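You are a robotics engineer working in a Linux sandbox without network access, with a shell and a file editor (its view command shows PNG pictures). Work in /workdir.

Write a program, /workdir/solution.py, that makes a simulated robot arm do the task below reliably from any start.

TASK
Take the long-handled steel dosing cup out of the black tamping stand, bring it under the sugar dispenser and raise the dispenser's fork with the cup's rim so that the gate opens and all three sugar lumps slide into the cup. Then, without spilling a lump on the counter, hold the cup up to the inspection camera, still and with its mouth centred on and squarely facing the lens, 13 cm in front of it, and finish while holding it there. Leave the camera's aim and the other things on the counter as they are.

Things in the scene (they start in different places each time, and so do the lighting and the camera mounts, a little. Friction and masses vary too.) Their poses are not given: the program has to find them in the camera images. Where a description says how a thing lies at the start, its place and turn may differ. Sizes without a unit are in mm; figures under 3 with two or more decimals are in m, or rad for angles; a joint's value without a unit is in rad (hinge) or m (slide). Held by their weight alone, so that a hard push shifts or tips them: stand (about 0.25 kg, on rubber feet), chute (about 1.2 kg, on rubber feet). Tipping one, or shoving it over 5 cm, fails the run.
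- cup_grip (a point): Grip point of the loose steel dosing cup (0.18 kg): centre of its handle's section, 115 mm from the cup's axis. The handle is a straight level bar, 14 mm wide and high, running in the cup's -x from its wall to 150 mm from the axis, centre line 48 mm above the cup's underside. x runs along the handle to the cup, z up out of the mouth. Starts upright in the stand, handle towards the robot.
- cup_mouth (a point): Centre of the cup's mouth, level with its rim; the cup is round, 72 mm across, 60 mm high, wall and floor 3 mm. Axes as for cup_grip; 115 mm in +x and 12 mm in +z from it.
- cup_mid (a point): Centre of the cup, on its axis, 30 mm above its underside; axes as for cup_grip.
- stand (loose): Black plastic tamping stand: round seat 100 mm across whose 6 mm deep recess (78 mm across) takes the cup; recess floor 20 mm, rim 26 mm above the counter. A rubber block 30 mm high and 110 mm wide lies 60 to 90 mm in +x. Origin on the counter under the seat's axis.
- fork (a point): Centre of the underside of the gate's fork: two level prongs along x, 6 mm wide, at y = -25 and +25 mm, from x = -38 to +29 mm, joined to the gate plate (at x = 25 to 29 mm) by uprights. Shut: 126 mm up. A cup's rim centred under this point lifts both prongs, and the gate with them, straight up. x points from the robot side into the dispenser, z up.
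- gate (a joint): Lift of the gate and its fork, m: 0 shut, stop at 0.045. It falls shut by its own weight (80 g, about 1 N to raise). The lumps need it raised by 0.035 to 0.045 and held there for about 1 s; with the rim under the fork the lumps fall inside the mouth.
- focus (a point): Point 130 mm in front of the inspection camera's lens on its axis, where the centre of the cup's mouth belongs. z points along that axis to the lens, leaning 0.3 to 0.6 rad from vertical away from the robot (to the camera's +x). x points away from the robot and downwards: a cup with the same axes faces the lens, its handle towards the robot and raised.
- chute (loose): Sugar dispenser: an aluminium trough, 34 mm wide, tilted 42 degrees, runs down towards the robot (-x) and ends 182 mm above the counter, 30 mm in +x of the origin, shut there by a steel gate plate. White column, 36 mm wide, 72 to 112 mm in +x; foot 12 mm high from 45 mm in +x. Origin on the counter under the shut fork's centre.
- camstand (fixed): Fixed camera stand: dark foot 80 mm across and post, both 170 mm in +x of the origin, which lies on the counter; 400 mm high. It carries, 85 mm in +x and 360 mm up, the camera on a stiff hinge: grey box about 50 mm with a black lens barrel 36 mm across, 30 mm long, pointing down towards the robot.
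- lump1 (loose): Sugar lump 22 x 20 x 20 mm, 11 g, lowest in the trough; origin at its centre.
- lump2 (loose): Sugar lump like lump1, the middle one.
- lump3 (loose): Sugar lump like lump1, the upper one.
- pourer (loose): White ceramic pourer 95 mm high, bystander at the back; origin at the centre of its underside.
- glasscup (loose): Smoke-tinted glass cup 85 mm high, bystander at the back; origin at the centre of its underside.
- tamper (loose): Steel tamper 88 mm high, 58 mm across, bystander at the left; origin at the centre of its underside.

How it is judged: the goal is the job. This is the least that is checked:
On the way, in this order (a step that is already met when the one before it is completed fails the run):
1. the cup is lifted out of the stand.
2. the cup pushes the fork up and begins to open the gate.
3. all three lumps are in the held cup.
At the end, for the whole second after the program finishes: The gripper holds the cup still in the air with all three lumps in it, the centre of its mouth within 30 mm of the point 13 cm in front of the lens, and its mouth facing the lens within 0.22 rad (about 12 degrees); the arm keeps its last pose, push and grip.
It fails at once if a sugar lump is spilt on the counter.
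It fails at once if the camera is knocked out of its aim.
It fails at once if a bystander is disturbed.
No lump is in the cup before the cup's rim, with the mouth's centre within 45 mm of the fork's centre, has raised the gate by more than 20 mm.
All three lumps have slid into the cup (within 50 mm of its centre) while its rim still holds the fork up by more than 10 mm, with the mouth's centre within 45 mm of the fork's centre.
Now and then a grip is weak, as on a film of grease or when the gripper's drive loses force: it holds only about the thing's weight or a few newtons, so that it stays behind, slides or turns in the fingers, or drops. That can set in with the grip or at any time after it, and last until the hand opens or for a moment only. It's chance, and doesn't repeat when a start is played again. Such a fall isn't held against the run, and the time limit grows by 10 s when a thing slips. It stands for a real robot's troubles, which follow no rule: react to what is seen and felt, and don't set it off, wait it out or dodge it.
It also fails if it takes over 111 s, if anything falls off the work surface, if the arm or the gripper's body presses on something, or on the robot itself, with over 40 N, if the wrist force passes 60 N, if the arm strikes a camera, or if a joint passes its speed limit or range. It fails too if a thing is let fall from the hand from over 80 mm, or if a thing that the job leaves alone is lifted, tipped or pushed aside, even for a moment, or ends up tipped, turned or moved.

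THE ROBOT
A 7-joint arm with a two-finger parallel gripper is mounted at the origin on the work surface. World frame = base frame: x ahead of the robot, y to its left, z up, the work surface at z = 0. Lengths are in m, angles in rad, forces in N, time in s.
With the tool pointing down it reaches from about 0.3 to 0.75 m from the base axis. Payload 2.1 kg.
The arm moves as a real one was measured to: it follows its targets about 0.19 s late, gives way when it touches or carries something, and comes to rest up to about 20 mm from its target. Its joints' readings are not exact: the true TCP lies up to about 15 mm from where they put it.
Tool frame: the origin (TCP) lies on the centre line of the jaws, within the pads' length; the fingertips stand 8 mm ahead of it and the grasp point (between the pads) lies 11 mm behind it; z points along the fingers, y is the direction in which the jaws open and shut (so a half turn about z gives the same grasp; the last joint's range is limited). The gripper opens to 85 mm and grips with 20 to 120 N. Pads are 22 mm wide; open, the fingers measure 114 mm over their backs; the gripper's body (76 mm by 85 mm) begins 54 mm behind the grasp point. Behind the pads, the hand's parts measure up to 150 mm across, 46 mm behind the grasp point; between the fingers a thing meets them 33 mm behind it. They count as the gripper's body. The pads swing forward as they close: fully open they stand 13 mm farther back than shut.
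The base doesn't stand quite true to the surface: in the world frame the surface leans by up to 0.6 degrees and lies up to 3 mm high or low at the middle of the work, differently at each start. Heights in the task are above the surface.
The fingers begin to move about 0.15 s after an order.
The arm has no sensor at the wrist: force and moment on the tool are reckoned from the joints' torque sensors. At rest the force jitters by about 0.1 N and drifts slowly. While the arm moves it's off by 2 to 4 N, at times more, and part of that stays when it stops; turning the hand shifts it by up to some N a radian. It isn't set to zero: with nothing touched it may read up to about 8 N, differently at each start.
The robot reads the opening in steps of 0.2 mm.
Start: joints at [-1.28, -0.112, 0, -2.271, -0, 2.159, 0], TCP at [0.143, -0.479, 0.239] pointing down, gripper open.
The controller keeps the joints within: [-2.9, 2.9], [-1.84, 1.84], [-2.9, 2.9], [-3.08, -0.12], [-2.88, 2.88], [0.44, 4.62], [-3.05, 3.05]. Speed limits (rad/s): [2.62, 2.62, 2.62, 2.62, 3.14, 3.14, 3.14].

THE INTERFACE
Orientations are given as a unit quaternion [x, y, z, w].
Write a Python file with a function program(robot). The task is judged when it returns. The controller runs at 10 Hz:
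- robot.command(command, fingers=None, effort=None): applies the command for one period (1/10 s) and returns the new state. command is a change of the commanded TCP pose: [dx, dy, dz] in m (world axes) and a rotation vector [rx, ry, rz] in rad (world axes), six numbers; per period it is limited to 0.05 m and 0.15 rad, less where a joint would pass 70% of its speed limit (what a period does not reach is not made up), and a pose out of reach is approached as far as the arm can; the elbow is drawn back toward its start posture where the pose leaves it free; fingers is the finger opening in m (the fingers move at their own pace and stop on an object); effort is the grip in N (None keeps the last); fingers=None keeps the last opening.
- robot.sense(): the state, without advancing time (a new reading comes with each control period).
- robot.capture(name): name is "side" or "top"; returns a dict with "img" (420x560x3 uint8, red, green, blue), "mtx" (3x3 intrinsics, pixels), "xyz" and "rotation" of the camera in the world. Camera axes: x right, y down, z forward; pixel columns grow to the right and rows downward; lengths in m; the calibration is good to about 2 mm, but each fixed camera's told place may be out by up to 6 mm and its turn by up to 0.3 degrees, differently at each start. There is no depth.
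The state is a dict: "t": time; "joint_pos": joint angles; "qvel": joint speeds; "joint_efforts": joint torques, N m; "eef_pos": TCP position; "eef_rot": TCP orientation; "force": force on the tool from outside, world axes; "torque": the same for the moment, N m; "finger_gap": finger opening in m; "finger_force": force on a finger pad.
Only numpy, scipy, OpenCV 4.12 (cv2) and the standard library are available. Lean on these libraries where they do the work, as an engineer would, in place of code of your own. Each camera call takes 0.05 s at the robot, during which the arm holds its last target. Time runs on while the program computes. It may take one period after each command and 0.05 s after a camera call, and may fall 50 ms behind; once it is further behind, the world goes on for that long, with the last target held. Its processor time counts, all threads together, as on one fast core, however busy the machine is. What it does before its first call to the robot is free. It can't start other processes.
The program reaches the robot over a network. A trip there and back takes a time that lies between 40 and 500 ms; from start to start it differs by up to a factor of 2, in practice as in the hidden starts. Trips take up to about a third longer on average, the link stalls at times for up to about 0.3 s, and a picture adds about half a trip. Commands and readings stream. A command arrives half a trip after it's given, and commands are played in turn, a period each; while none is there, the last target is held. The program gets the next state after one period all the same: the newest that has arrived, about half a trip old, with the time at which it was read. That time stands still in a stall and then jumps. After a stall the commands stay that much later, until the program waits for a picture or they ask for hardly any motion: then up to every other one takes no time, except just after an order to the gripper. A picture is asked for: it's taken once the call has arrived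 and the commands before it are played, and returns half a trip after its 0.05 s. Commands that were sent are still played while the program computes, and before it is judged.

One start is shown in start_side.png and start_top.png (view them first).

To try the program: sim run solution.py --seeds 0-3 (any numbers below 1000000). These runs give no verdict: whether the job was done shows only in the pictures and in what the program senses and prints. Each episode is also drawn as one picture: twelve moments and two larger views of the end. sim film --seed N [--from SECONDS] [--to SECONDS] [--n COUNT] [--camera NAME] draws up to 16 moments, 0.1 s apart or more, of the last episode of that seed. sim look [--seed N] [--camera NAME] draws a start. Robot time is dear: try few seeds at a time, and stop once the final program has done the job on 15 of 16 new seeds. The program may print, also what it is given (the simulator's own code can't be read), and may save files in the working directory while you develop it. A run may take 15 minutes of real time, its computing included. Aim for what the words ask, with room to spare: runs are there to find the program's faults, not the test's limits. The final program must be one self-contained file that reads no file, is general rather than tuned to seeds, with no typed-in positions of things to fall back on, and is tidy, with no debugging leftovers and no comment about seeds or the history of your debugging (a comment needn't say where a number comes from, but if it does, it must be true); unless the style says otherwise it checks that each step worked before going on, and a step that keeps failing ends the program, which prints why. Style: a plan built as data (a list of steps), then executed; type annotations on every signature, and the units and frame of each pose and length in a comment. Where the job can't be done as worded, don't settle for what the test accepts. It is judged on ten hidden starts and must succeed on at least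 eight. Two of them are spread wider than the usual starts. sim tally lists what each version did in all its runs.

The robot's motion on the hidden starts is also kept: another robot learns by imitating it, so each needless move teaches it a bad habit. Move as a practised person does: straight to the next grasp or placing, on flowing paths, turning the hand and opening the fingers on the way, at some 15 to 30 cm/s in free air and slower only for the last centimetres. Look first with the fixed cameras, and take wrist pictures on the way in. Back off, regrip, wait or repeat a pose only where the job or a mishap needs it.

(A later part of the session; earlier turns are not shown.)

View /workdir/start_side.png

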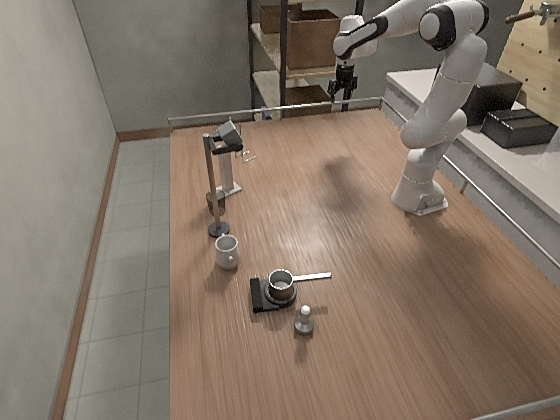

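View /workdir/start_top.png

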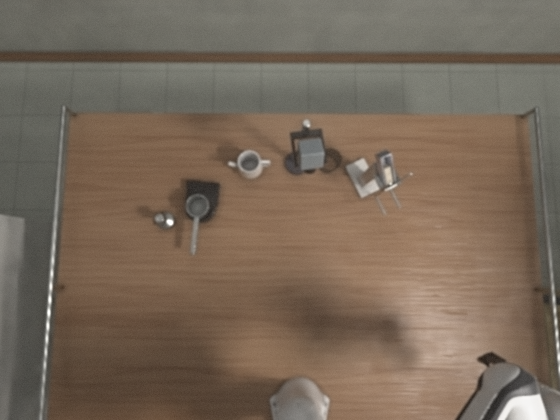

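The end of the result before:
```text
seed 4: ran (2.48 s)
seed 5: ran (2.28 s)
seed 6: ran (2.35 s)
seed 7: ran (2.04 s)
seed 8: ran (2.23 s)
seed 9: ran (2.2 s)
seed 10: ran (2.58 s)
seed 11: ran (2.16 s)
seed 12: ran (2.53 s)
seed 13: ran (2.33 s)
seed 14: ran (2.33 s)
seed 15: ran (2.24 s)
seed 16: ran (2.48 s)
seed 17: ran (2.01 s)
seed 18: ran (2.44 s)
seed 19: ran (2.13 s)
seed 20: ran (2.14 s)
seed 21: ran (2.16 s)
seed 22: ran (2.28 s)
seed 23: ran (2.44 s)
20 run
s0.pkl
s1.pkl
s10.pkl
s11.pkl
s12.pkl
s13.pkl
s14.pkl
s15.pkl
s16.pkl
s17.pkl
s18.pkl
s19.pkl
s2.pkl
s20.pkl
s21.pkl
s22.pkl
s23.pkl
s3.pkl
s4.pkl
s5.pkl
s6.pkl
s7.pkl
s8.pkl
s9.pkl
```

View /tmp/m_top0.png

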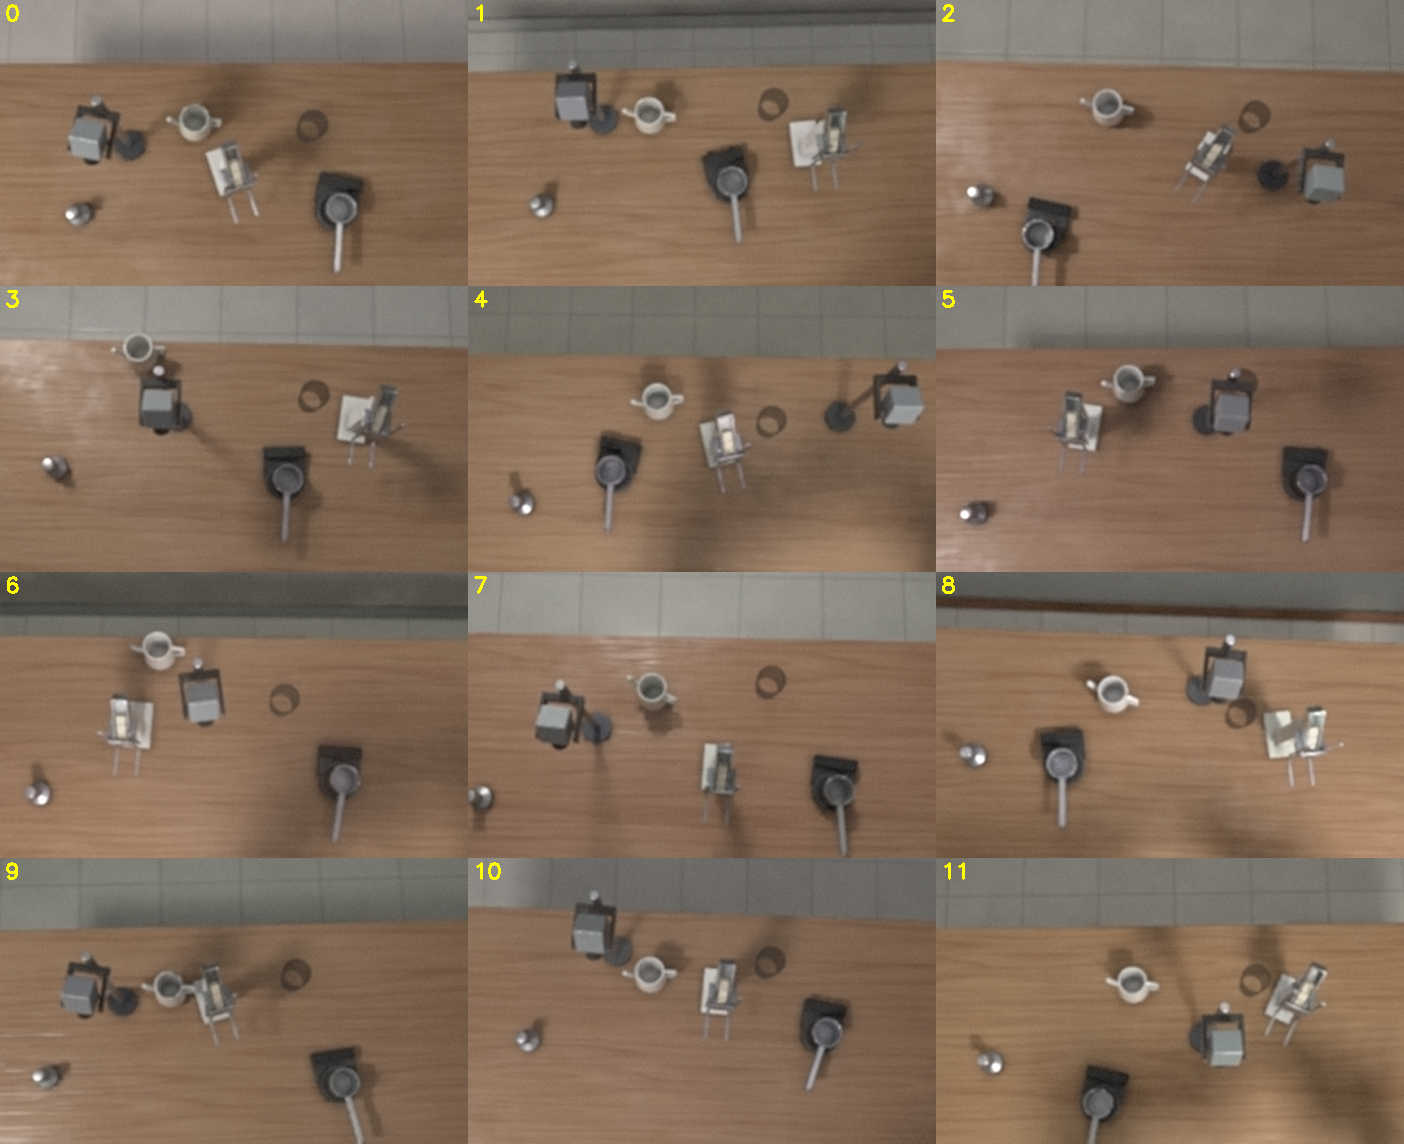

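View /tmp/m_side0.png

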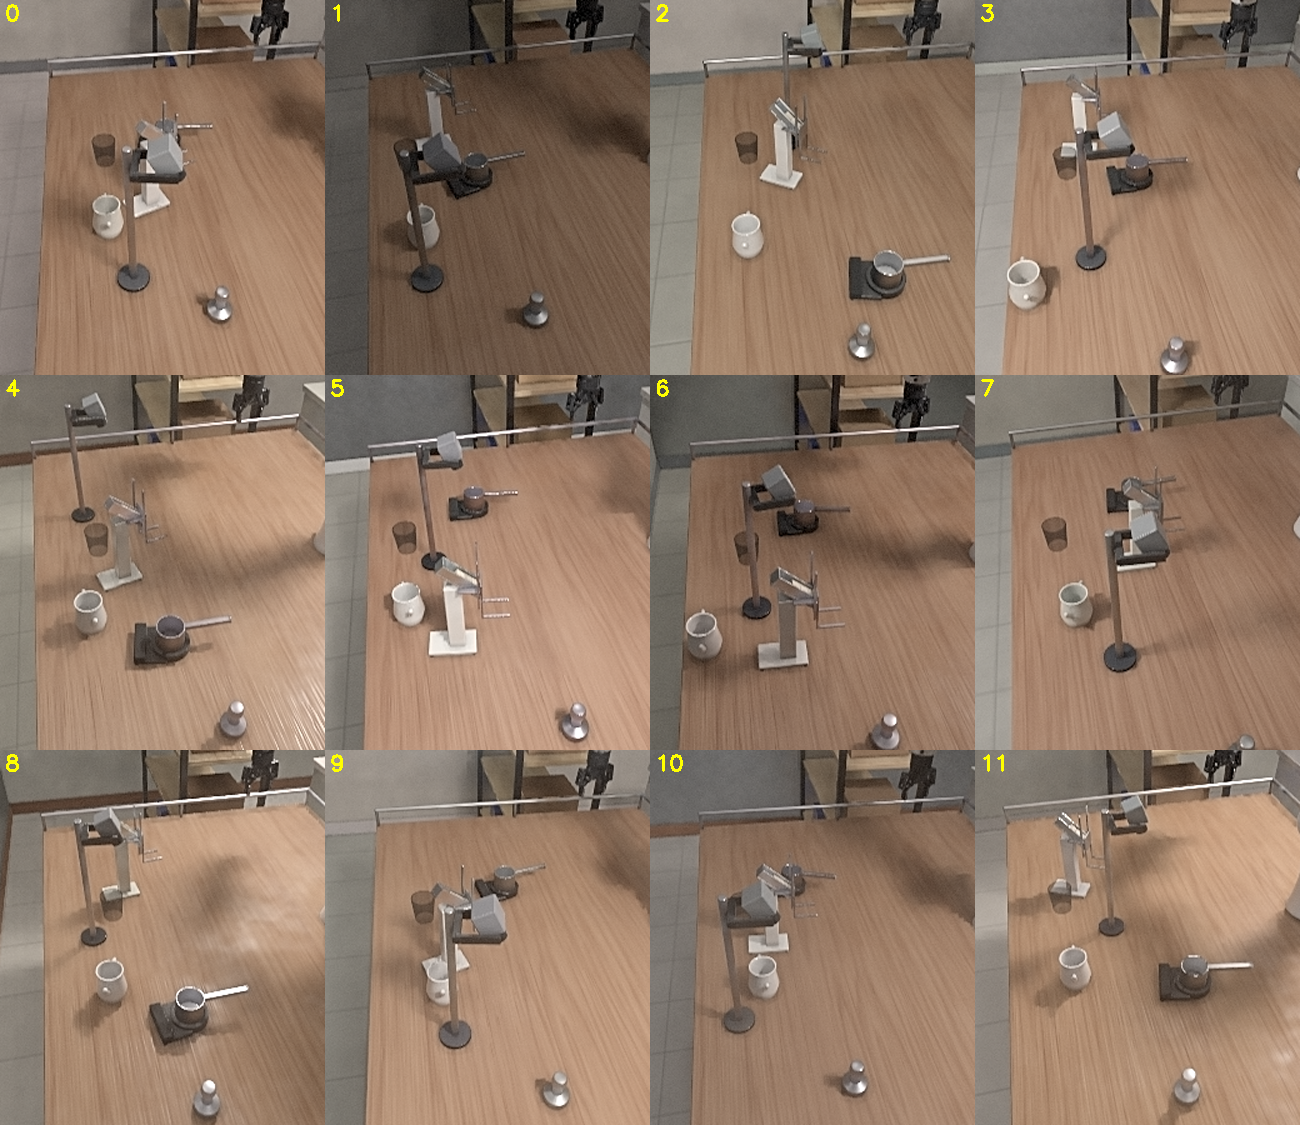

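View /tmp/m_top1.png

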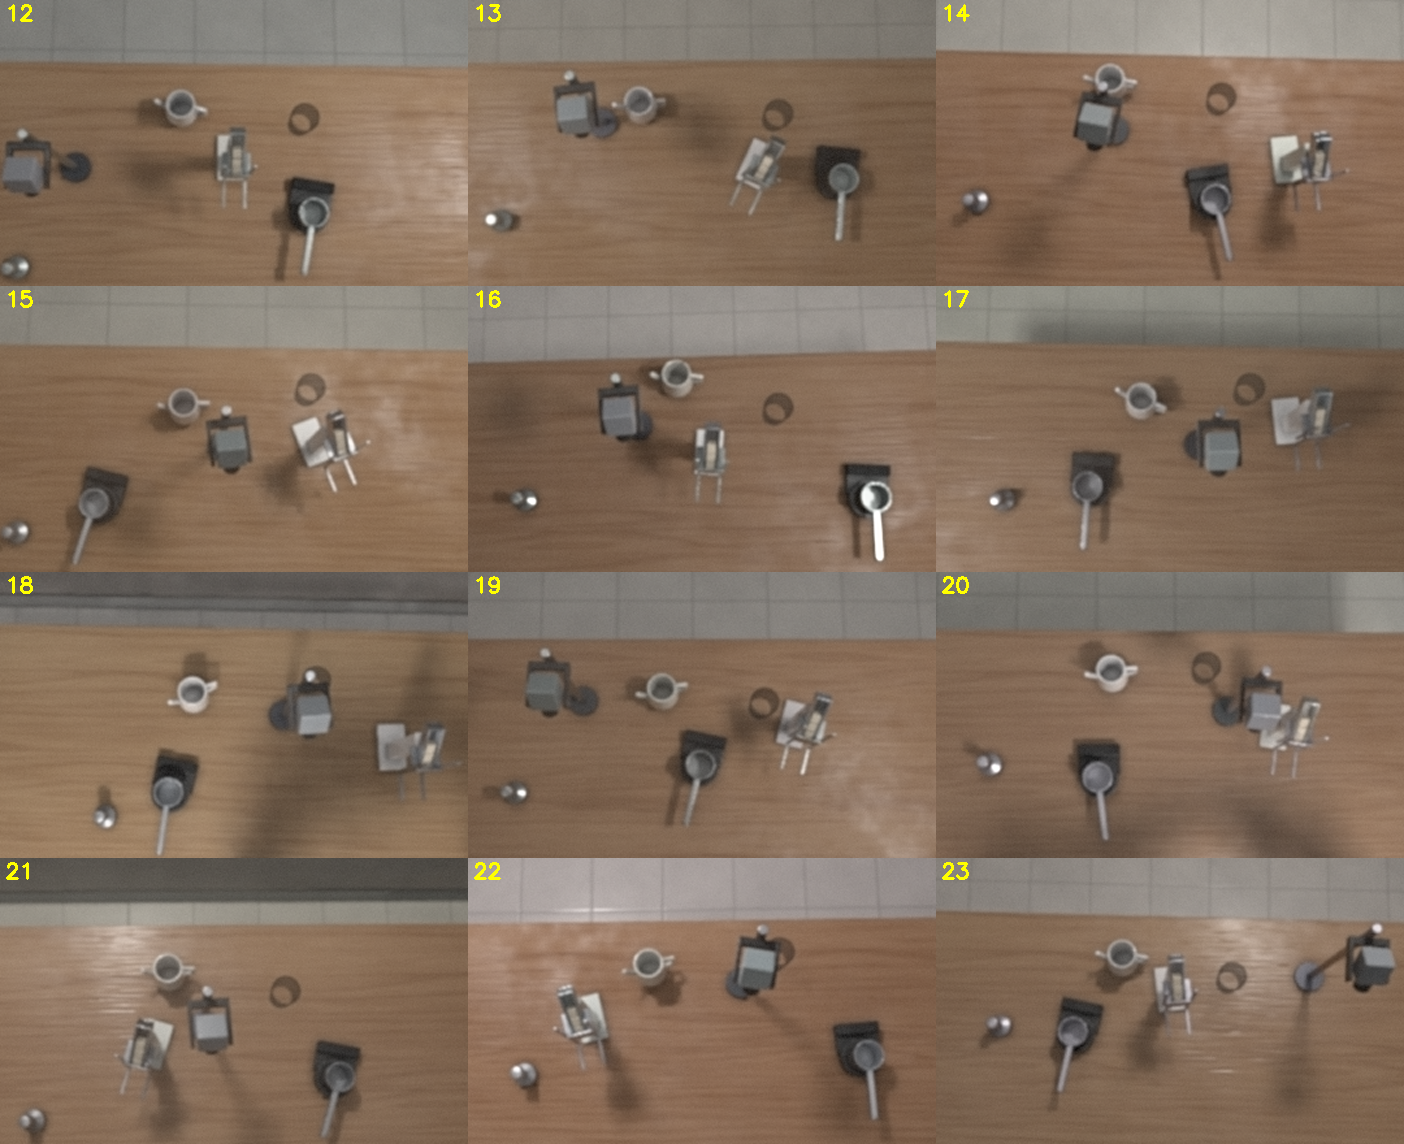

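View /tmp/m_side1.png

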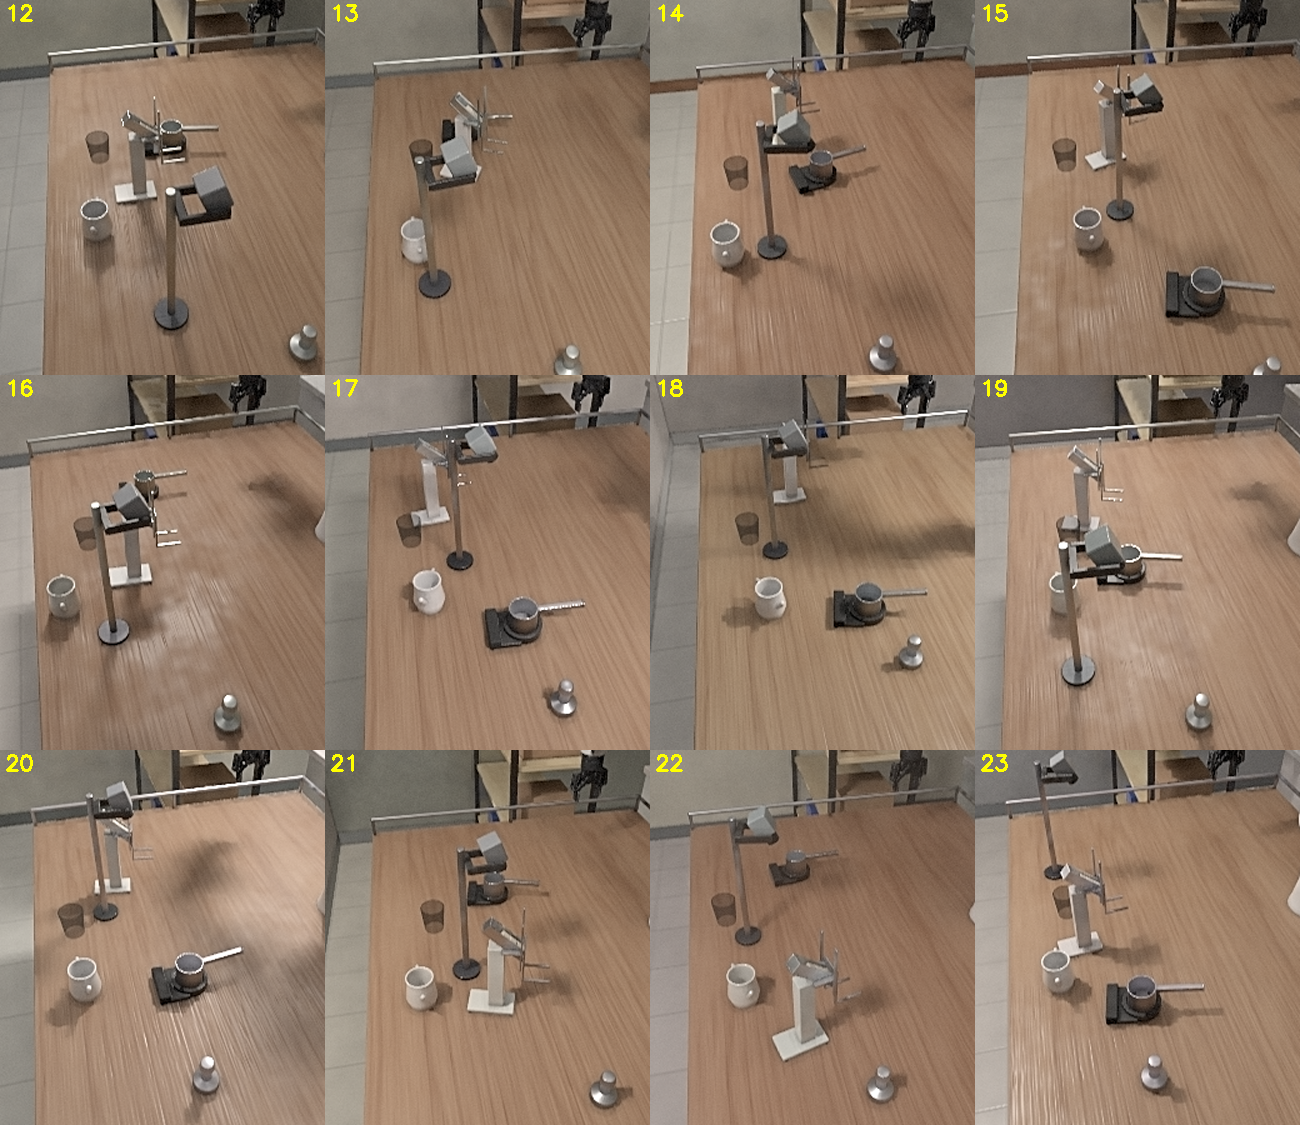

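```bash
cd /workdir; sim look --seed 5 --camera foo; cat > dev/z.py <<'E'
import pickle,cv2,numpy as np,sys
def crop(s,n,cx,cy,w,h,f):
    im=pickle.load(open(f'data/s{s}.pkl','rb'))[n][0]['img'][:,:,::-1]
    return cv2.resize(im[cy-h//2:cy+h//2,cx-w//2:cx+w//2],None,fx=f,fy=f,interpolation=cv2.INTER_CUBIC)
a=np.hstack([crop(5,'side',250,250,80,110,6),crop(6,'side',255,255,80,110,6),crop(22,'side',270,265,80,110,6)])
b=np.hstack([crop(12,'side',295,230,80,80,6),crop(7,'side',270,205,80,80,6),crop(9,'side',262,210,80,80,6)])
cv2.imwrite('/tmp/a.png',np.vstack([a,b]))
a=np.hstack([crop(16,'top',296,205,60,80,8),crop(8,'top',392,200,60,80,8),crop(22,'top',198,197,60,80,8)])
b=np.hstack([crop(21,'top',272,195,60,60,8),crop(14,'top',236,160,60,60,8),crop(4,'top',440,152,60,60,8)])
cv2.imwrite('/tmp/b.png',np.vstack([a,b]))
E
python3 dev/z.py
```

View /tmp/a.png

View /tmp/b.png

```text
refused: cameras: side, top
```

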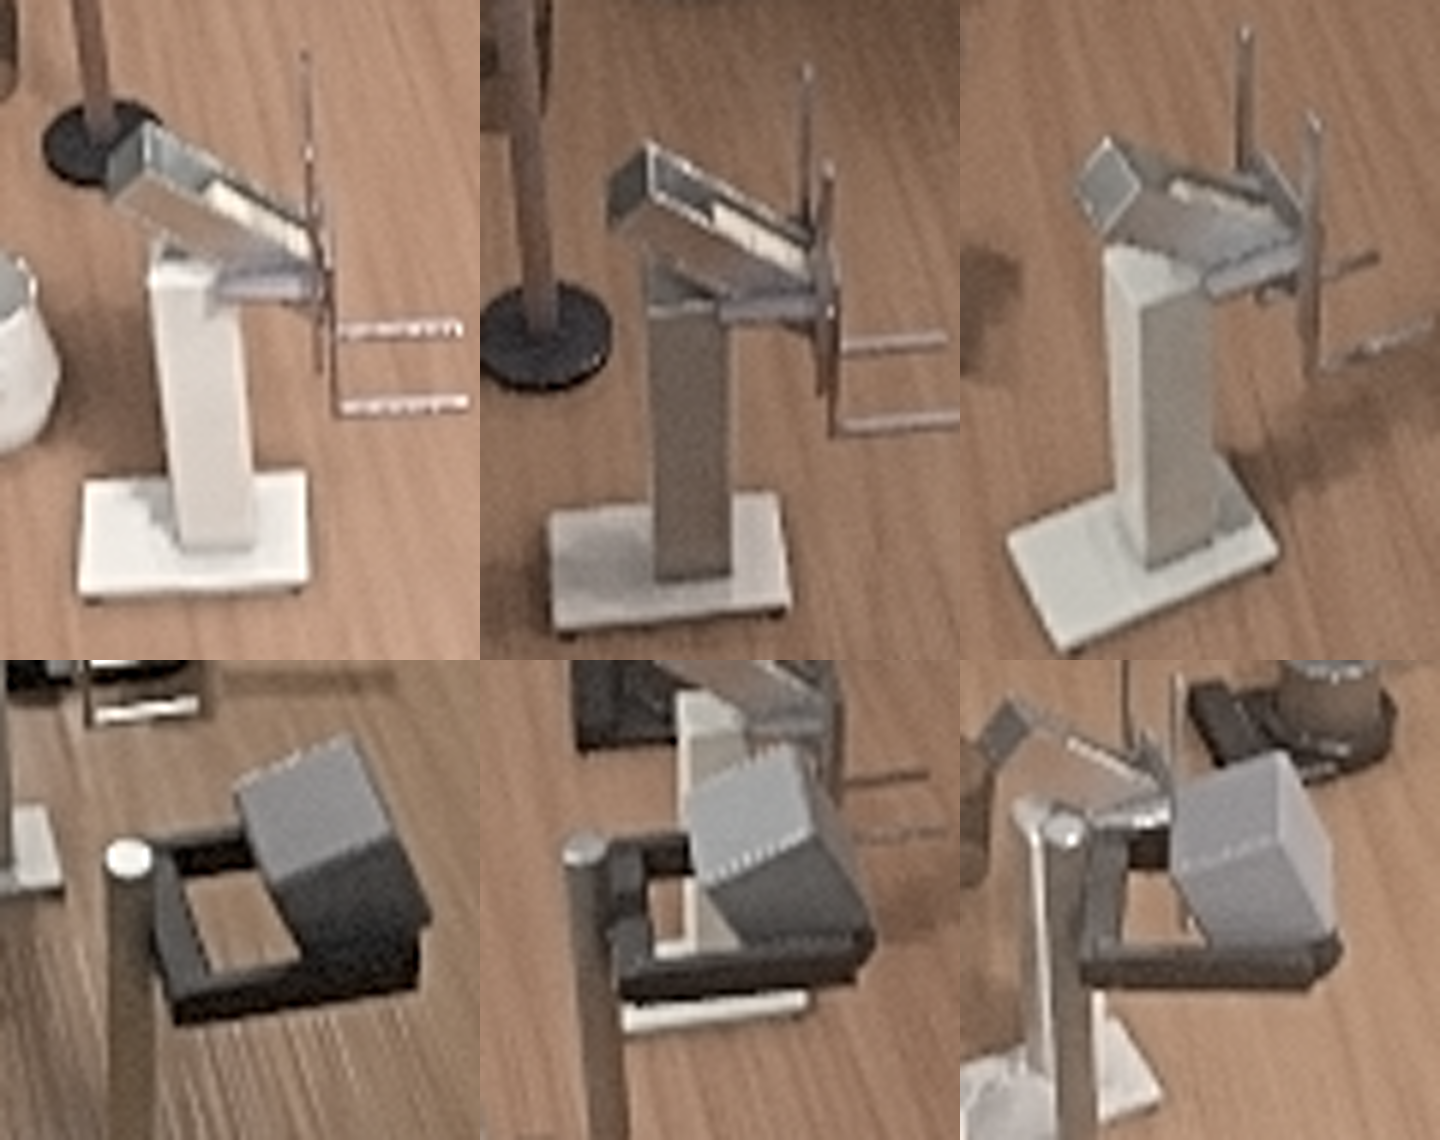

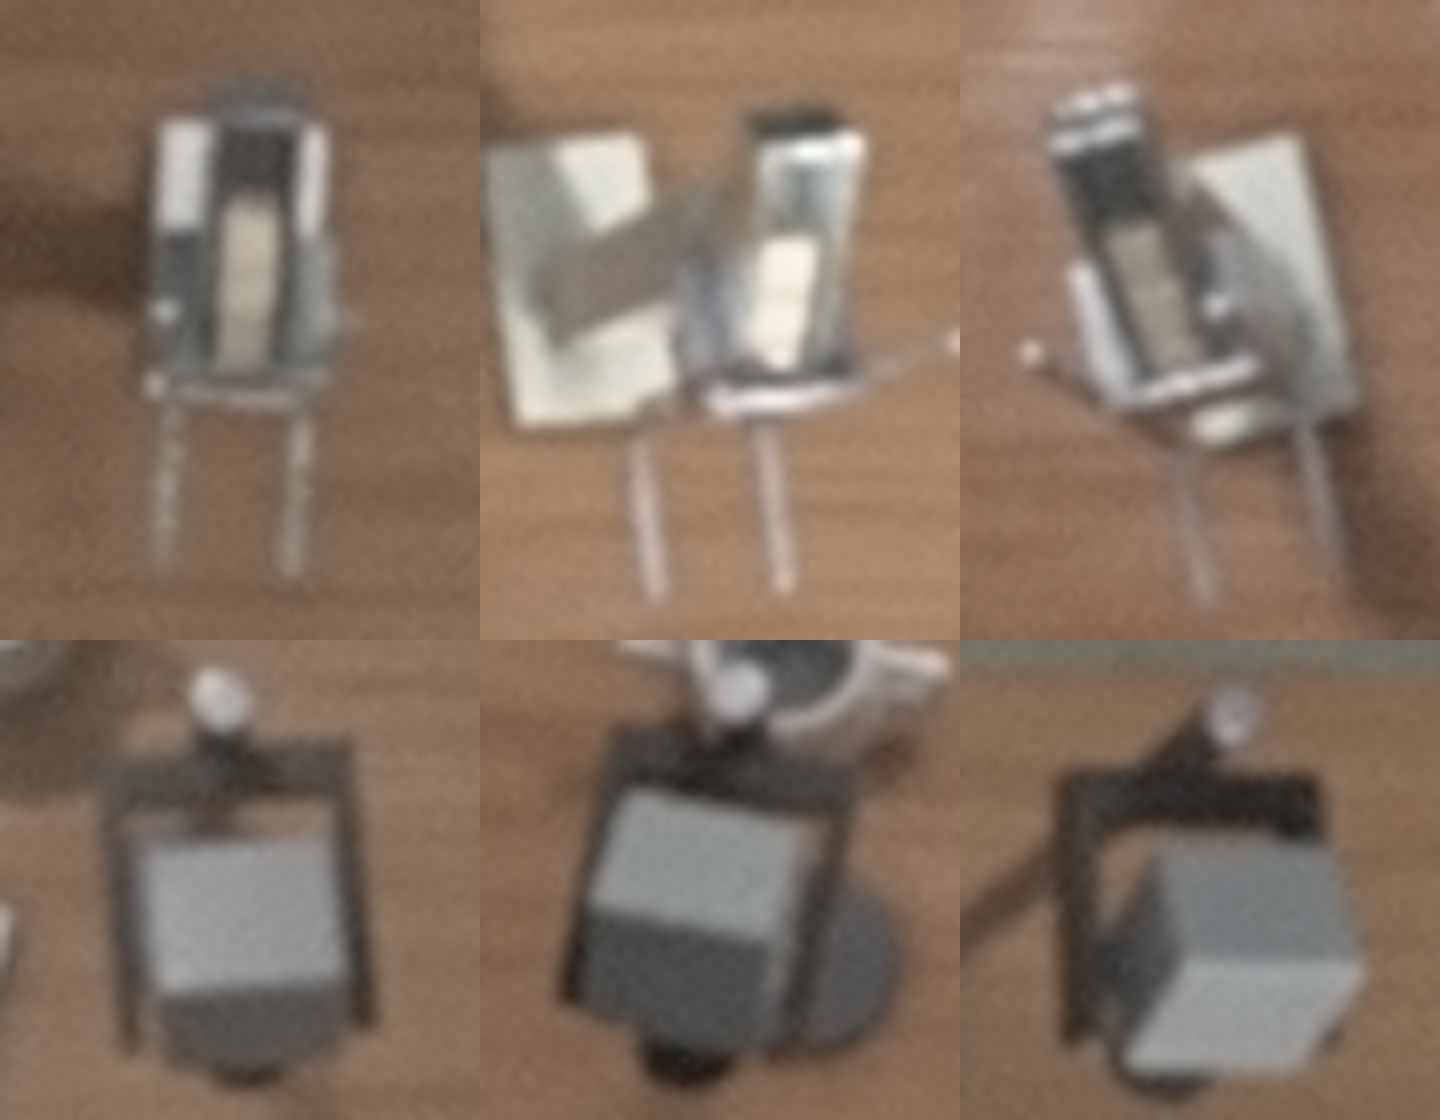

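```bash
cd /workdir; cat > dev/vis.py <<'E'
import numpy as np, cv2, pickle
from scipy.spatial.transform import Rotation as Rot
cv2.setNumThreads(1)
DARK,GREY,WHITE,STEEL,SHINY=(1,.35),(1,1.),(1,1.5),(.9,1.15),(.4,.8)
def pose(xyz=(0,0,0),yaw=0.,pitch=0.,roll=0.):
    cy,sy,cp,sp,cr,sr=np.cos(yaw),np.sin(yaw),np.cos(pitch),np.sin(pitch),np.cos(roll),np.sin(roll)
    return np.array([[cy*cp,cy*sp*sr-sy*cr,cy*sp*cr+sy*sr,xyz[0]],[sy*cp,sy*sp*sr+cy*cr,sy*sp*cr-cy*sr,xyz[1]],[-sp,cp*sr,cp*cr,xyz[2]],[0,0,0,1.]])
def apply(T,p): return p@T[:3,:3].T+T[:3,3]
# a patch: (n,4,3) quads, one colour
def box(x,y,z):
    c=np.array([[a,b,d] for a in sorted(x) for b in sorted(y) for d in sorted(z)],float)
    return [c[[f]] for f in ([0,1,3,2],[4,6,7,5],[0,4,5,1],[2,3,7,6],[0,2,6,4],[1,5,7,3])]
def band(r0,z0,r1,z1,x=0,y=0,parts=1,n=16):
    a=np.linspace(0,2*np.pi,n+1)
    ring=lambda r,z:np.c_[x+r*np.cos(a),y+r*np.sin(a),np.full(n+1,z)]
    p,q=ring(r0,z0),ring(r1,z1)
    return np.split(np.stack([p[:-1],p[1:],q[1:],q[:-1]],1),parts)
def cyl(r,z,x=0,y=0,n=16):
    return band(r,z[0],r,z[1],x,y,n=n)+band(r,z[1],0,z[1],x,y,n=n)
def inward(ps): return [p[:,::-1] for p in ps]
def placed(T,ps): return [apply(T,p) for p in ps]
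def tag(look,ps): return [(look,p) for p in ps]
class Mesh:
    def __init__(s,*solids):
        q,l,looks=[],[],[]
        for sol in solids:
            pts=np.concatenate([p for _,p in sol]).reshape(-1,3); c=(pts.min(0)+pts.max(0))/2
            for look,p in sol:
                q.append(np.concatenate([p,np.broadcast_to(c,(len(p),1,3))],1)); l+= [len(looks)]*len(p); looks.append(look)
        s.quads=np.concatenate(q)/1000; s.patch=np.array(l); s.looks=np.array(looks)
CH=dict(fx=145,fy=35,fz=3,cz=205,tl=100,tw=17,th=26,tb=2,ly=10,l0=0,bx0=30,bx1=75,by0=20,by1=35,bz0=190,bz1=198,rx=33,ry=33,rz0=170,rz1=300,gz0=178,gz1=225,gy=28,pz=130,rr=3)
def chute_mesh(d=CH):
    g=type('o',(),d)
    T=pose((30,0,182),pitch=-np.radians(42))
    out=box((0,g.tl),(-g.tw,g.tw),(-g.tb,g.th)); inn=inward(box((0,g.tl-2),(-g.tw+2,g.tw-2),(0,g.th)))
    trough=tag(STEEL,inn[1:5])+tag(WHITE,box((g.l0,g.l0+66),(-g.ly,g.ly),(0,20)))+tag(STEEL,out[1:4])
    sol=[tag(WHITE,box((45,g.fx),(-g.fy,g.fy),(g.fz,12))),tag(SHINY,box((72,112),(-18,18),(12,g.cz))),
         [(l,apply(T,p)) for l,p in trough],tag(STEEL,box((25,29),(-g.gy,g.gy),(g.gz0,g.gz1)))]
    for s in (-1,1):
        sol+=[tag(STEEL,box((-38,25),(22*s,28*s),(126,g.pz))),tag(SHINY,box((25,29),(22*s,28*s),(126,g.gz0))),
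              tag(STEEL,box((g.bx0,g.bx1),(g.by0*s,g.by1*s),(g.bz0,g.bz1))),tag(SHINY,cyl(g.rr,(g.rz0,g.rz1),g.rx,g.ry*s,n=6))]
    return Mesh(*sol)
CA=dict(fz=10,pr=9,pz=400,ax0=80,ax1=150,ay0=33,ay1=39,az0=350,az1=370,cx0=138,sy=8,hx=25,hy=25,hz0=-5,hz1=50,bz=-35,hx0=-25)
def post_mesh(d=CA):
    g=type('o',(),d)
    return Mesh(tag(DARK,cyl(40,(0,g.fz),170)),tag(SHINY,cyl(g.pr,(g.fz,300),170,n=8)[:1]),tag(SHINY,cyl(g.pr,(300,g.pz),170,n=8)[:1])+tag(STEEL,cyl(g.pr,(300,g.pz),170,n=8)[1:]),
        tag(DARK,box((g.cx0,g.ax1),(-g.ay0,g.ay0),(g.az0,g.az1))),tag(DARK,box((g.ax1,163),(-g.sy,g.sy),(g.az0,g.az1))),
        *[tag(DARK,box((g.ax0,g.ax1),(g.ay0*s,g.ay1*s),(g.az0,g.az1))) for s in (-1,1)])
def head_mesh(d=CA):
    g=type('o',(),d)
    return Mesh(tag(GREY,box((g.hx0,g.hx),(-g.hy,g.hy),(g.hz0,g.hz1))),tag(DARK,cyl(18,(g.bz,g.hz0))[:1]))
ST=dict(px0=0,px1=90,py=55,pz=12,sz=0,bz=0)
def stand_mesh(d=ST):
    g=type('o',(),d)
    return Mesh(tag(DARK,box((g.px0,g.px1),(-g.py,g.py),(g.sz,g.pz)))+tag(DARK,box((60,90),(-55,55),(g.bz,30)))+tag(DARK,cyl(50,(g.sz,26))))
def cup_mesh():
    # origin at the mouth's centre
    return Mesh(tag(STEEL,band(33,-57,0,-57,n=20))+tag(STEEL,band(33,0,33,-57,parts=4,n=20))+tag(SHINY,band(36,-60,36,0,parts=4,n=20))+tag(STEEL,band(36,0,33,0,n=20)),
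                tag(STEEL,box((-150,-36),(-7,7),(-19,-5))))
class View:
    def __init__(s,c):
        s.img=c['img'].astype(np.float32); s.K=np.array(c['mtx']); s.xyz=np.array(c['xyz']); s.R=Rot.from_quat(c['rotation']).as_matrix()
    def project(s,p):
        c=(p-s.xyz)@s.R@s.K.T
        return c[...,:2]/c[...,2:]
def gather(parts):
    q=np.concatenate([apply(T,m.quads) for m,T in parts]); off=np.cumsum([1]+[len(m.looks) for m,_ in parts])
    return q,np.concatenate([m.patch+o for (m,_),o in zip(parts,off)])
def window(v,parts,margin):
    uv=v.project(gather(parts)[0]).reshape(-1,2)
    lo=np.floor(uv.min(0)-margin).astype(int); hi=np.ceil(uv.max(0)+margin).astype(int)
    return lo,hi
def draw(v,parts,lo,hi,S,shift=0):
    q,lab=gather(parts)
    uv=(v.project(q[:,:4])+shift-lo+.5)*S-.5
    a,b=uv[:,2]-uv[:,0],uv[:,3]-uv[:,1]
    front=np.flatnonzero(a[:,0]*b[:,1]<a[:,1]*b[:,0])
    order=front[np.argsort(-np.linalg.norm(q[front,4]-v.xyz,axis=1),kind='stable')]
    im=np.zeros(((hi-lo)*S)[::-1],np.uint8)
    for p,l in zip(np.round(uv[order]*16).astype(np.int32),lab[order].tolist()):
        cv2.fillConvexPoly(im,p,l,cv2.LINE_8,4)
    return im
def paint(lab,colours,S):
    lut=np.zeros((256,1,colours.shape[1]),np.float32); lut[:len(colours),0]=colours
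    im=cv2.LUT(cv2.merge([lab]*colours.shape[1]),lut)
    return cv2.resize(im,None,fx=1/S,fy=1/S,interpolation=cv2.INTER_AREA)
def crop(im,lo,hi):
    return cv2.warpAffine(im,np.array([[1.,0,-lo[0]],[0,1,-lo[1]]]),tuple(int(k) for k in hi-lo),flags=cv2.INTER_NEAREST,borderMode=cv2.BORDER_REPLICATE)
def features(v):
    im=cv2.GaussianBlur(v.img,(0,0),.8); L=im.sum(2)+10; s=(im[...,0]-im[...,2])/L
    wood=s>.12; sw=np.median(s[wood])
    w=(s>.7*sw).astype(np.float32)
    Lw=cv2.blur(L*w,(81,81))+1e-3*np.median(L[wood]); Lw/=cv2.blur(w,(81,81))+1e-3
    return np.dstack([np.clip(1.15-1.3*s/sw,0,1),np.clip(L/Lw,0,1.5)]).astype(np.float32)
def match(v,F,shape,p,reach,z):
    parts=shape(p); lo,hi=window(v,parts,4)
    t=paint(draw(v,parts,lo,hi,1),np.vstack([(0,1)]+[m.looks for m,_ in parts]),1)
    t=cv2.GaussianBlur(t,(0,0),1)
    r=cv2.matchTemplate(crop(F,lo-reach,hi+reach),t,cv2.TM_CCOEFF_NORMED)
    _,sc,_,loc=cv2.minMaxLoc(r)
    c=np.r_[p[:2],z]; uv=v.project(c)+loc-reach
    ray=v.R@np.linalg.solve(v.K,np.r_[uv,1]); w=v.xyz+ray*(z-v.xyz[2])/ray[2]
    return sc,np.r_[w[:2],p[2:]]
def search(v,F,shape,rest,z):
    c=[match(v,F,shape,np.r_[x,y,yaw,rest],np.array([19,26]),z) for x in (.44,.58,.72) for y in np.arange(-.45,.46,.1) for yaw in (-.4,0,.4)]
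    c.sort(key=lambda t:-t[0]); seeds=[]
    for sc,p in c:
        if all(np.linalg.norm(p[:2]-q[:2])>.03 for q in seeds): seeds.append(p)
    res=[]
    for p in seeds[:4]:
        res.append(max((match(v,F,shape,np.r_[p[:2],yaw,rest],np.array([10,10]),z) for yaw in np.arange(-.8,.81,.1)),key=lambda t:t[0]))
    res.sort(key=lambda t:-t[0])
    return res
S=3
MIX=np.array([[.33,.33,.33],[1,0,-1]],np.float32)
def bandpass(im,sig):
    if sig>0: im=cv2.GaussianBlur(im,(0,0),sig)
    return im-cv2.blur(im,(11,11))
def normal_eq(v,soft,shape,p,steps,blur,shift=lambda p:0,hide=None,dbg=None):
    parts=shape(p); lo,hi=window(v,parts,7)
    lab=draw(v,parts,lo,hi,S,shift(p)); w_,h_=hi-lo
    ids,=np.nonzero(np.bincount(lab.ravel())); ids=ids[ids>0]
    pix=(np.arange(h_*S)//S)[:,None]*w_+np.arange(w_*S)//S
    n=int(lab.max())+1
    cov=np.bincount((pix*n+lab).ravel(),minlength=w_*h_*n).reshape(h_,w_,n)[...,ids].astype(np.float32)/S**2
    sig=np.hypot(soft,blur)
    near=cv2.dilate((cov.sum(2)>0).astype(np.uint8),np.ones((7,7),np.uint8))>0
    if hide: near&=cv2.dilate(draw(v,hide,lo,hi,1,shift(p)),np.ones((7,7),np.uint8))==0
    if near.sum()<30: return np.zeros((len(p),)*2),np.zeros(len(p)),0.
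    A=bandpass(np.ascontiguousarray(cov),sig).reshape(h_,w_,-1)[near].astype(float)
    Y=bandpass(crop(v.img,lo,hi)@MIX.T,blur)
    y=Y[near].astype(float)
    w=np.ones(len(y))
    for _ in range(2):
        AW=A.T*w; G=np.linalg.inv(AW@A+.05*np.eye(len(ids))); col=G@(AW@y); r=y-A@col
        e=(r**2).sum(1); s2=np.median(e)*3; w=1/(1+e/s2)
    colours=np.zeros((256,2),np.float32); colours[ids]=col
    def image(q): return bandpass(paint(draw(v,shape(q),lo,hi,S,shift(q)),colours,S),sig)[near]
    J=np.stack([(image(p+d)-image(p-d))/(2*d.sum()) if d.any() else np.zeros_like(y) for d in np.diag(steps)],-1)
    Jf=J.reshape(len(y),-1); J=(Jf-A@(G@(AW@Jf))).reshape(-1,len(p))
    ww=np.repeat(w,2)/s2/4
    if dbg is not None:
        M=np.zeros_like(Y); M[near]=A@col; dbg.append((lab,lo,hi,Y,M,near))
    return (J.T*ww)@J,(J.T*ww)@r.ravel(),1-(r**2).sum()/(y**2).sum()
def load(s):
    d=pickle.load(open(f'/workdir/data/s{s}.pkl','rb')); return View(d['top'][0]),View(d['side'][0])
def overlay(v,parts,shift=0,f=6,margin=8):
    lo,hi=window(v,parts,margin); lab=draw(v,parts,lo,hi,f,shift).astype(int)
    im=cv2.resize(crop(v.img,lo,hi),None,fx=f,fy=f,interpolation=cv2.INTER_CUBIC).clip(0,255).astype(np.uint8)[...,::-1].copy()
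    e=(lab!=np.roll(lab,1,0))|(lab!=np.roll(lab,1,1)); im[e]=(0,255,0); return im
def sheet(ims,cols,name):
    h=max(i.shape[0] for i in ims); w=max(i.shape[1] for i in ims)
    ims=[cv2.copyMakeBorder(i,0,h-i.shape[0],0,w-i.shape[1],0) for i in ims]
    while len(ims)%cols: ims.append(ims[0]*0)
    cv2.imwrite(name,np.vstack([np.hstack(ims[i:i+cols]) for i in range(0,len(ims),cols)]))
CHUTE,POST,HEAD,STAND,CUP=chute_mesh(),post_mesh(),head_mesh(),stand_mesh(),cup_mesh()
def chute(p,m=None): return [(m or CHUTE,pose((p[0],p[1],0),p[2]))]
def cam(p,m=None):
    T=pose((p[0],p[1],0),p[2]); a,b=m or (POST,HEAD)
    return [(a,T),(b,T@pose((.085,0,.36),pitch=p[3]))]
def seat(p,m=None): return [(m or STAND,pose((p[0],p[1],0),p[2])),(CUP,pose((p[0],p[1],.08),p[2]+p[3]))]
E
cat > dev/t1.py <<'E'
import sys,time; sys.path.insert(0,'dev')
from vis import *
np.set_printoptions(precision=3,suppress=True,linewidth=200)
R={}
for s in range(24):
    t,sd=load(s); t0=time.process_time(); F=features(t); line=f'{s:2d} '
    for n,sh,rest,z in (('seat',seat,[0],.05),('chute',chute,[],.15),('cam',cam,[.45],.36)):
        r=search(t,F,sh,rest,z); R[s,n]=r[0][1]
        o=[a for a,p in r if np.linalg.norm(p[:2]-r[0][1][:2])>.03]
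        line+=f'{n} {r[0][0]:.2f}/{max(o+[0]):.2f} {r[0][1][:3]} '
    print(line,round(time.process_time()-t0,2))
pickle.dump(R,open('data/coarse.pkl','wb'))
ims=[]
for s in (5,6,22): ims.append(overlay(load(s)[1],chute(R[s,'chute'])))
for s in (16,8,22): ims.append(overlay(load(s)[0],chute(R[s,'chute']),f=7))
sheet(ims,3,'/tmp/a.png')
E
OMP_NUM_THREADS=1 python3 dev/t1.py
```

View /tmp/a.png

```text
 0 seat 0.87/0.65 [ 0.549 -0.251 -0.2  ] chute 0.84/0.65 [0.574 0.005 0.3  ] cam 0.87/0.72 [ 0.567  0.318 -0.2  ]  0.87
 1 seat 0.89/0.69 [ 0.613 -0.045  0.1  ] chute 0.76/0.70 [ 0.629 -0.266  0.1  ] cam 0.80/0.73 [ 0.48   0.008 -0.2  ]  0.86
 2 seat 0.85/0.68 [ 0.484  0.335 -0.1  ] chute 0.84/0.62 [ 0.62  -0.041 -0.6  ] cam 0.86/0.75 [ 0.487 -0.254 -0.1  ]  0.78
 3 seat 0.88/0.69 [ 0.571 -0.09  -0.   ] chute 0.74/0.71 [ 0.649 -0.261 -0.2  ] cam 0.80/0.80 [ 0.576  0.197 -0.   ]  0.83
 4 seat 0.87/0.66 [ 0.613  0.264 -0.1  ] chute 0.88/0.67 [ 0.61  -0.026  0.2  ] cam 0.80/0.78 [ 0.608 -0.347  0.1  ]  0.8
 5 seat 0.86/0.69 [ 0.567 -0.336 -0.2  ] chute 0.81/0.67 [ 0.636  0.25  -0.2  ] cam 0.88/0.71 [ 0.58  -0.065 -0.2  ]  0.83
 6 seat 0.84/0.71 [ 0.559 -0.258 -0.2  ] chute 0.86/0.75 [ 0.613  0.269 -0.   ] cam 0.80/0.65 [0.592 0.067 0.2  ]  0.84
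 7 seat 0.86/0.67 [ 0.533 -0.3   -0.   ] chute 0.76/0.62 [ 0.506  0.007 -0.   ] cam 0.85/0.65 [ 0.528  0.334 -0.1  ]  0.92
 8 seat 0.90/0.64 [0.583 0.276 0.1  ] chute 0.85/0.71 [ 0.588 -0.304  0.1  ] cam 0.82/0.72 [0.471 0.188 0.4  ]  0.81
 9 seat 0.89/0.66 [ 0.508 -0.251  0.2  ] chute 0.79/0.61 [0.654 0.049 0.3  ] cam 0.85/0.68 [ 0.587  0.348 -0.2  ]  0.87
10 seat 0.87/0.59 [ 0.622 -0.3   -0.3  ] chute 0.83/0.65 [ 0.638 -0.018 -0.1  ] cam 0.69/0.65 [ 0.565  0.03  -0.3  ]  0.81
11 seat 0.91/0.73 [ 0.453  0.215 -0.2  ] chute 0.87/0.72 [ 0.645 -0.231 -0.5  ] cam 0.84/0.79 [ 0.462 -0.056 -0.   ]  0.84
12 seat 0.86/0.66 [ 0.537 -0.179 -0.2  ] chute 0.83/0.61 [ 0.592  0.023 -0.   ] cam 0.88/0.71 [ 0.49   0.431 -0.   ]  0.8
13 seat 0.84/0.70 [ 0.619 -0.324 -0.1  ] chute 0.86/0.65 [ 0.586 -0.078 -0.5  ] cam 0.86/0.64 [0.623 0.266 0.2  ]  0.79
14 seat 0.88/0.66 [ 0.555 -0.096  0.2  ] chute 0.74/0.66 [ 0.573 -0.304  0.1  ] cam 0.77/0.69 [ 0.442 -0.013 -0.3  ]  0.85
15 seat 0.87/0.74 [ 0.508  0.389 -0.3  ] chute 0.73/0.70 [ 0.595 -0.208  0.4  ] cam 0.83/0.75 [0.509 0.036 0.2  ]  0.83
16 seat 0.81/0.66 [ 0.54  -0.396 -0.   ] chute 0.84/0.70 [ 0.582  0.023 -0.1  ] cam 0.85/0.68 [0.589 0.19  0.1  ]  0.78
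17 seat 0.86/0.77 [ 0.55   0.247 -0.1  ] chute 0.80/0.73 [ 0.648 -0.276  0.1  ] cam 0.90/0.78 [ 0.506 -0.035 -0.   ]  0.84
18 seat 0.89/0.69 [ 0.497  0.203 -0.1  ] chute 0.78/0.68 [ 0.538 -0.379 -0.   ] cam 0.87/0.79 [ 0.542 -0.108  0.1  ]  0.82
19 seat 0.88/0.69 [ 0.6    0.022 -0.2  ] chute 0.77/0.69 [ 0.626 -0.209 -0.3  ] cam 0.88/0.82 [ 0.61   0.329 -0.   ]  0.87
20 seat 0.90/0.60 [0.544 0.179 0.1  ] chute 0.69/0.68 [ 0.742  0.19  -0.6  ] cam 0.83/0.79 [0.433 0.143 0.2  ]  0.86
21 seat 0.86/0.74 [ 0.534 -0.251 -0.3  ] chute 0.74/0.69 [ 0.544  0.244 -0.3  ] cam 0.79/0.63 [0.521 0.069 0.1  ]  0.83
22 seat 0.86/0.73 [ 0.567 -0.368 -0.   ] chute 0.78/0.67 [0.591 0.302 0.3  ] cam 0.83/0.65 [ 0.607 -0.036 -0.2  ]  0.82
23 seat 0.89/0.68 [ 0.613  0.268 -0.2  ] chute 0.76/0.67 [0.651 0.006 0.1  ] cam 0.76/0.70 [0.484 0.201 0.2  ]  0.9
```

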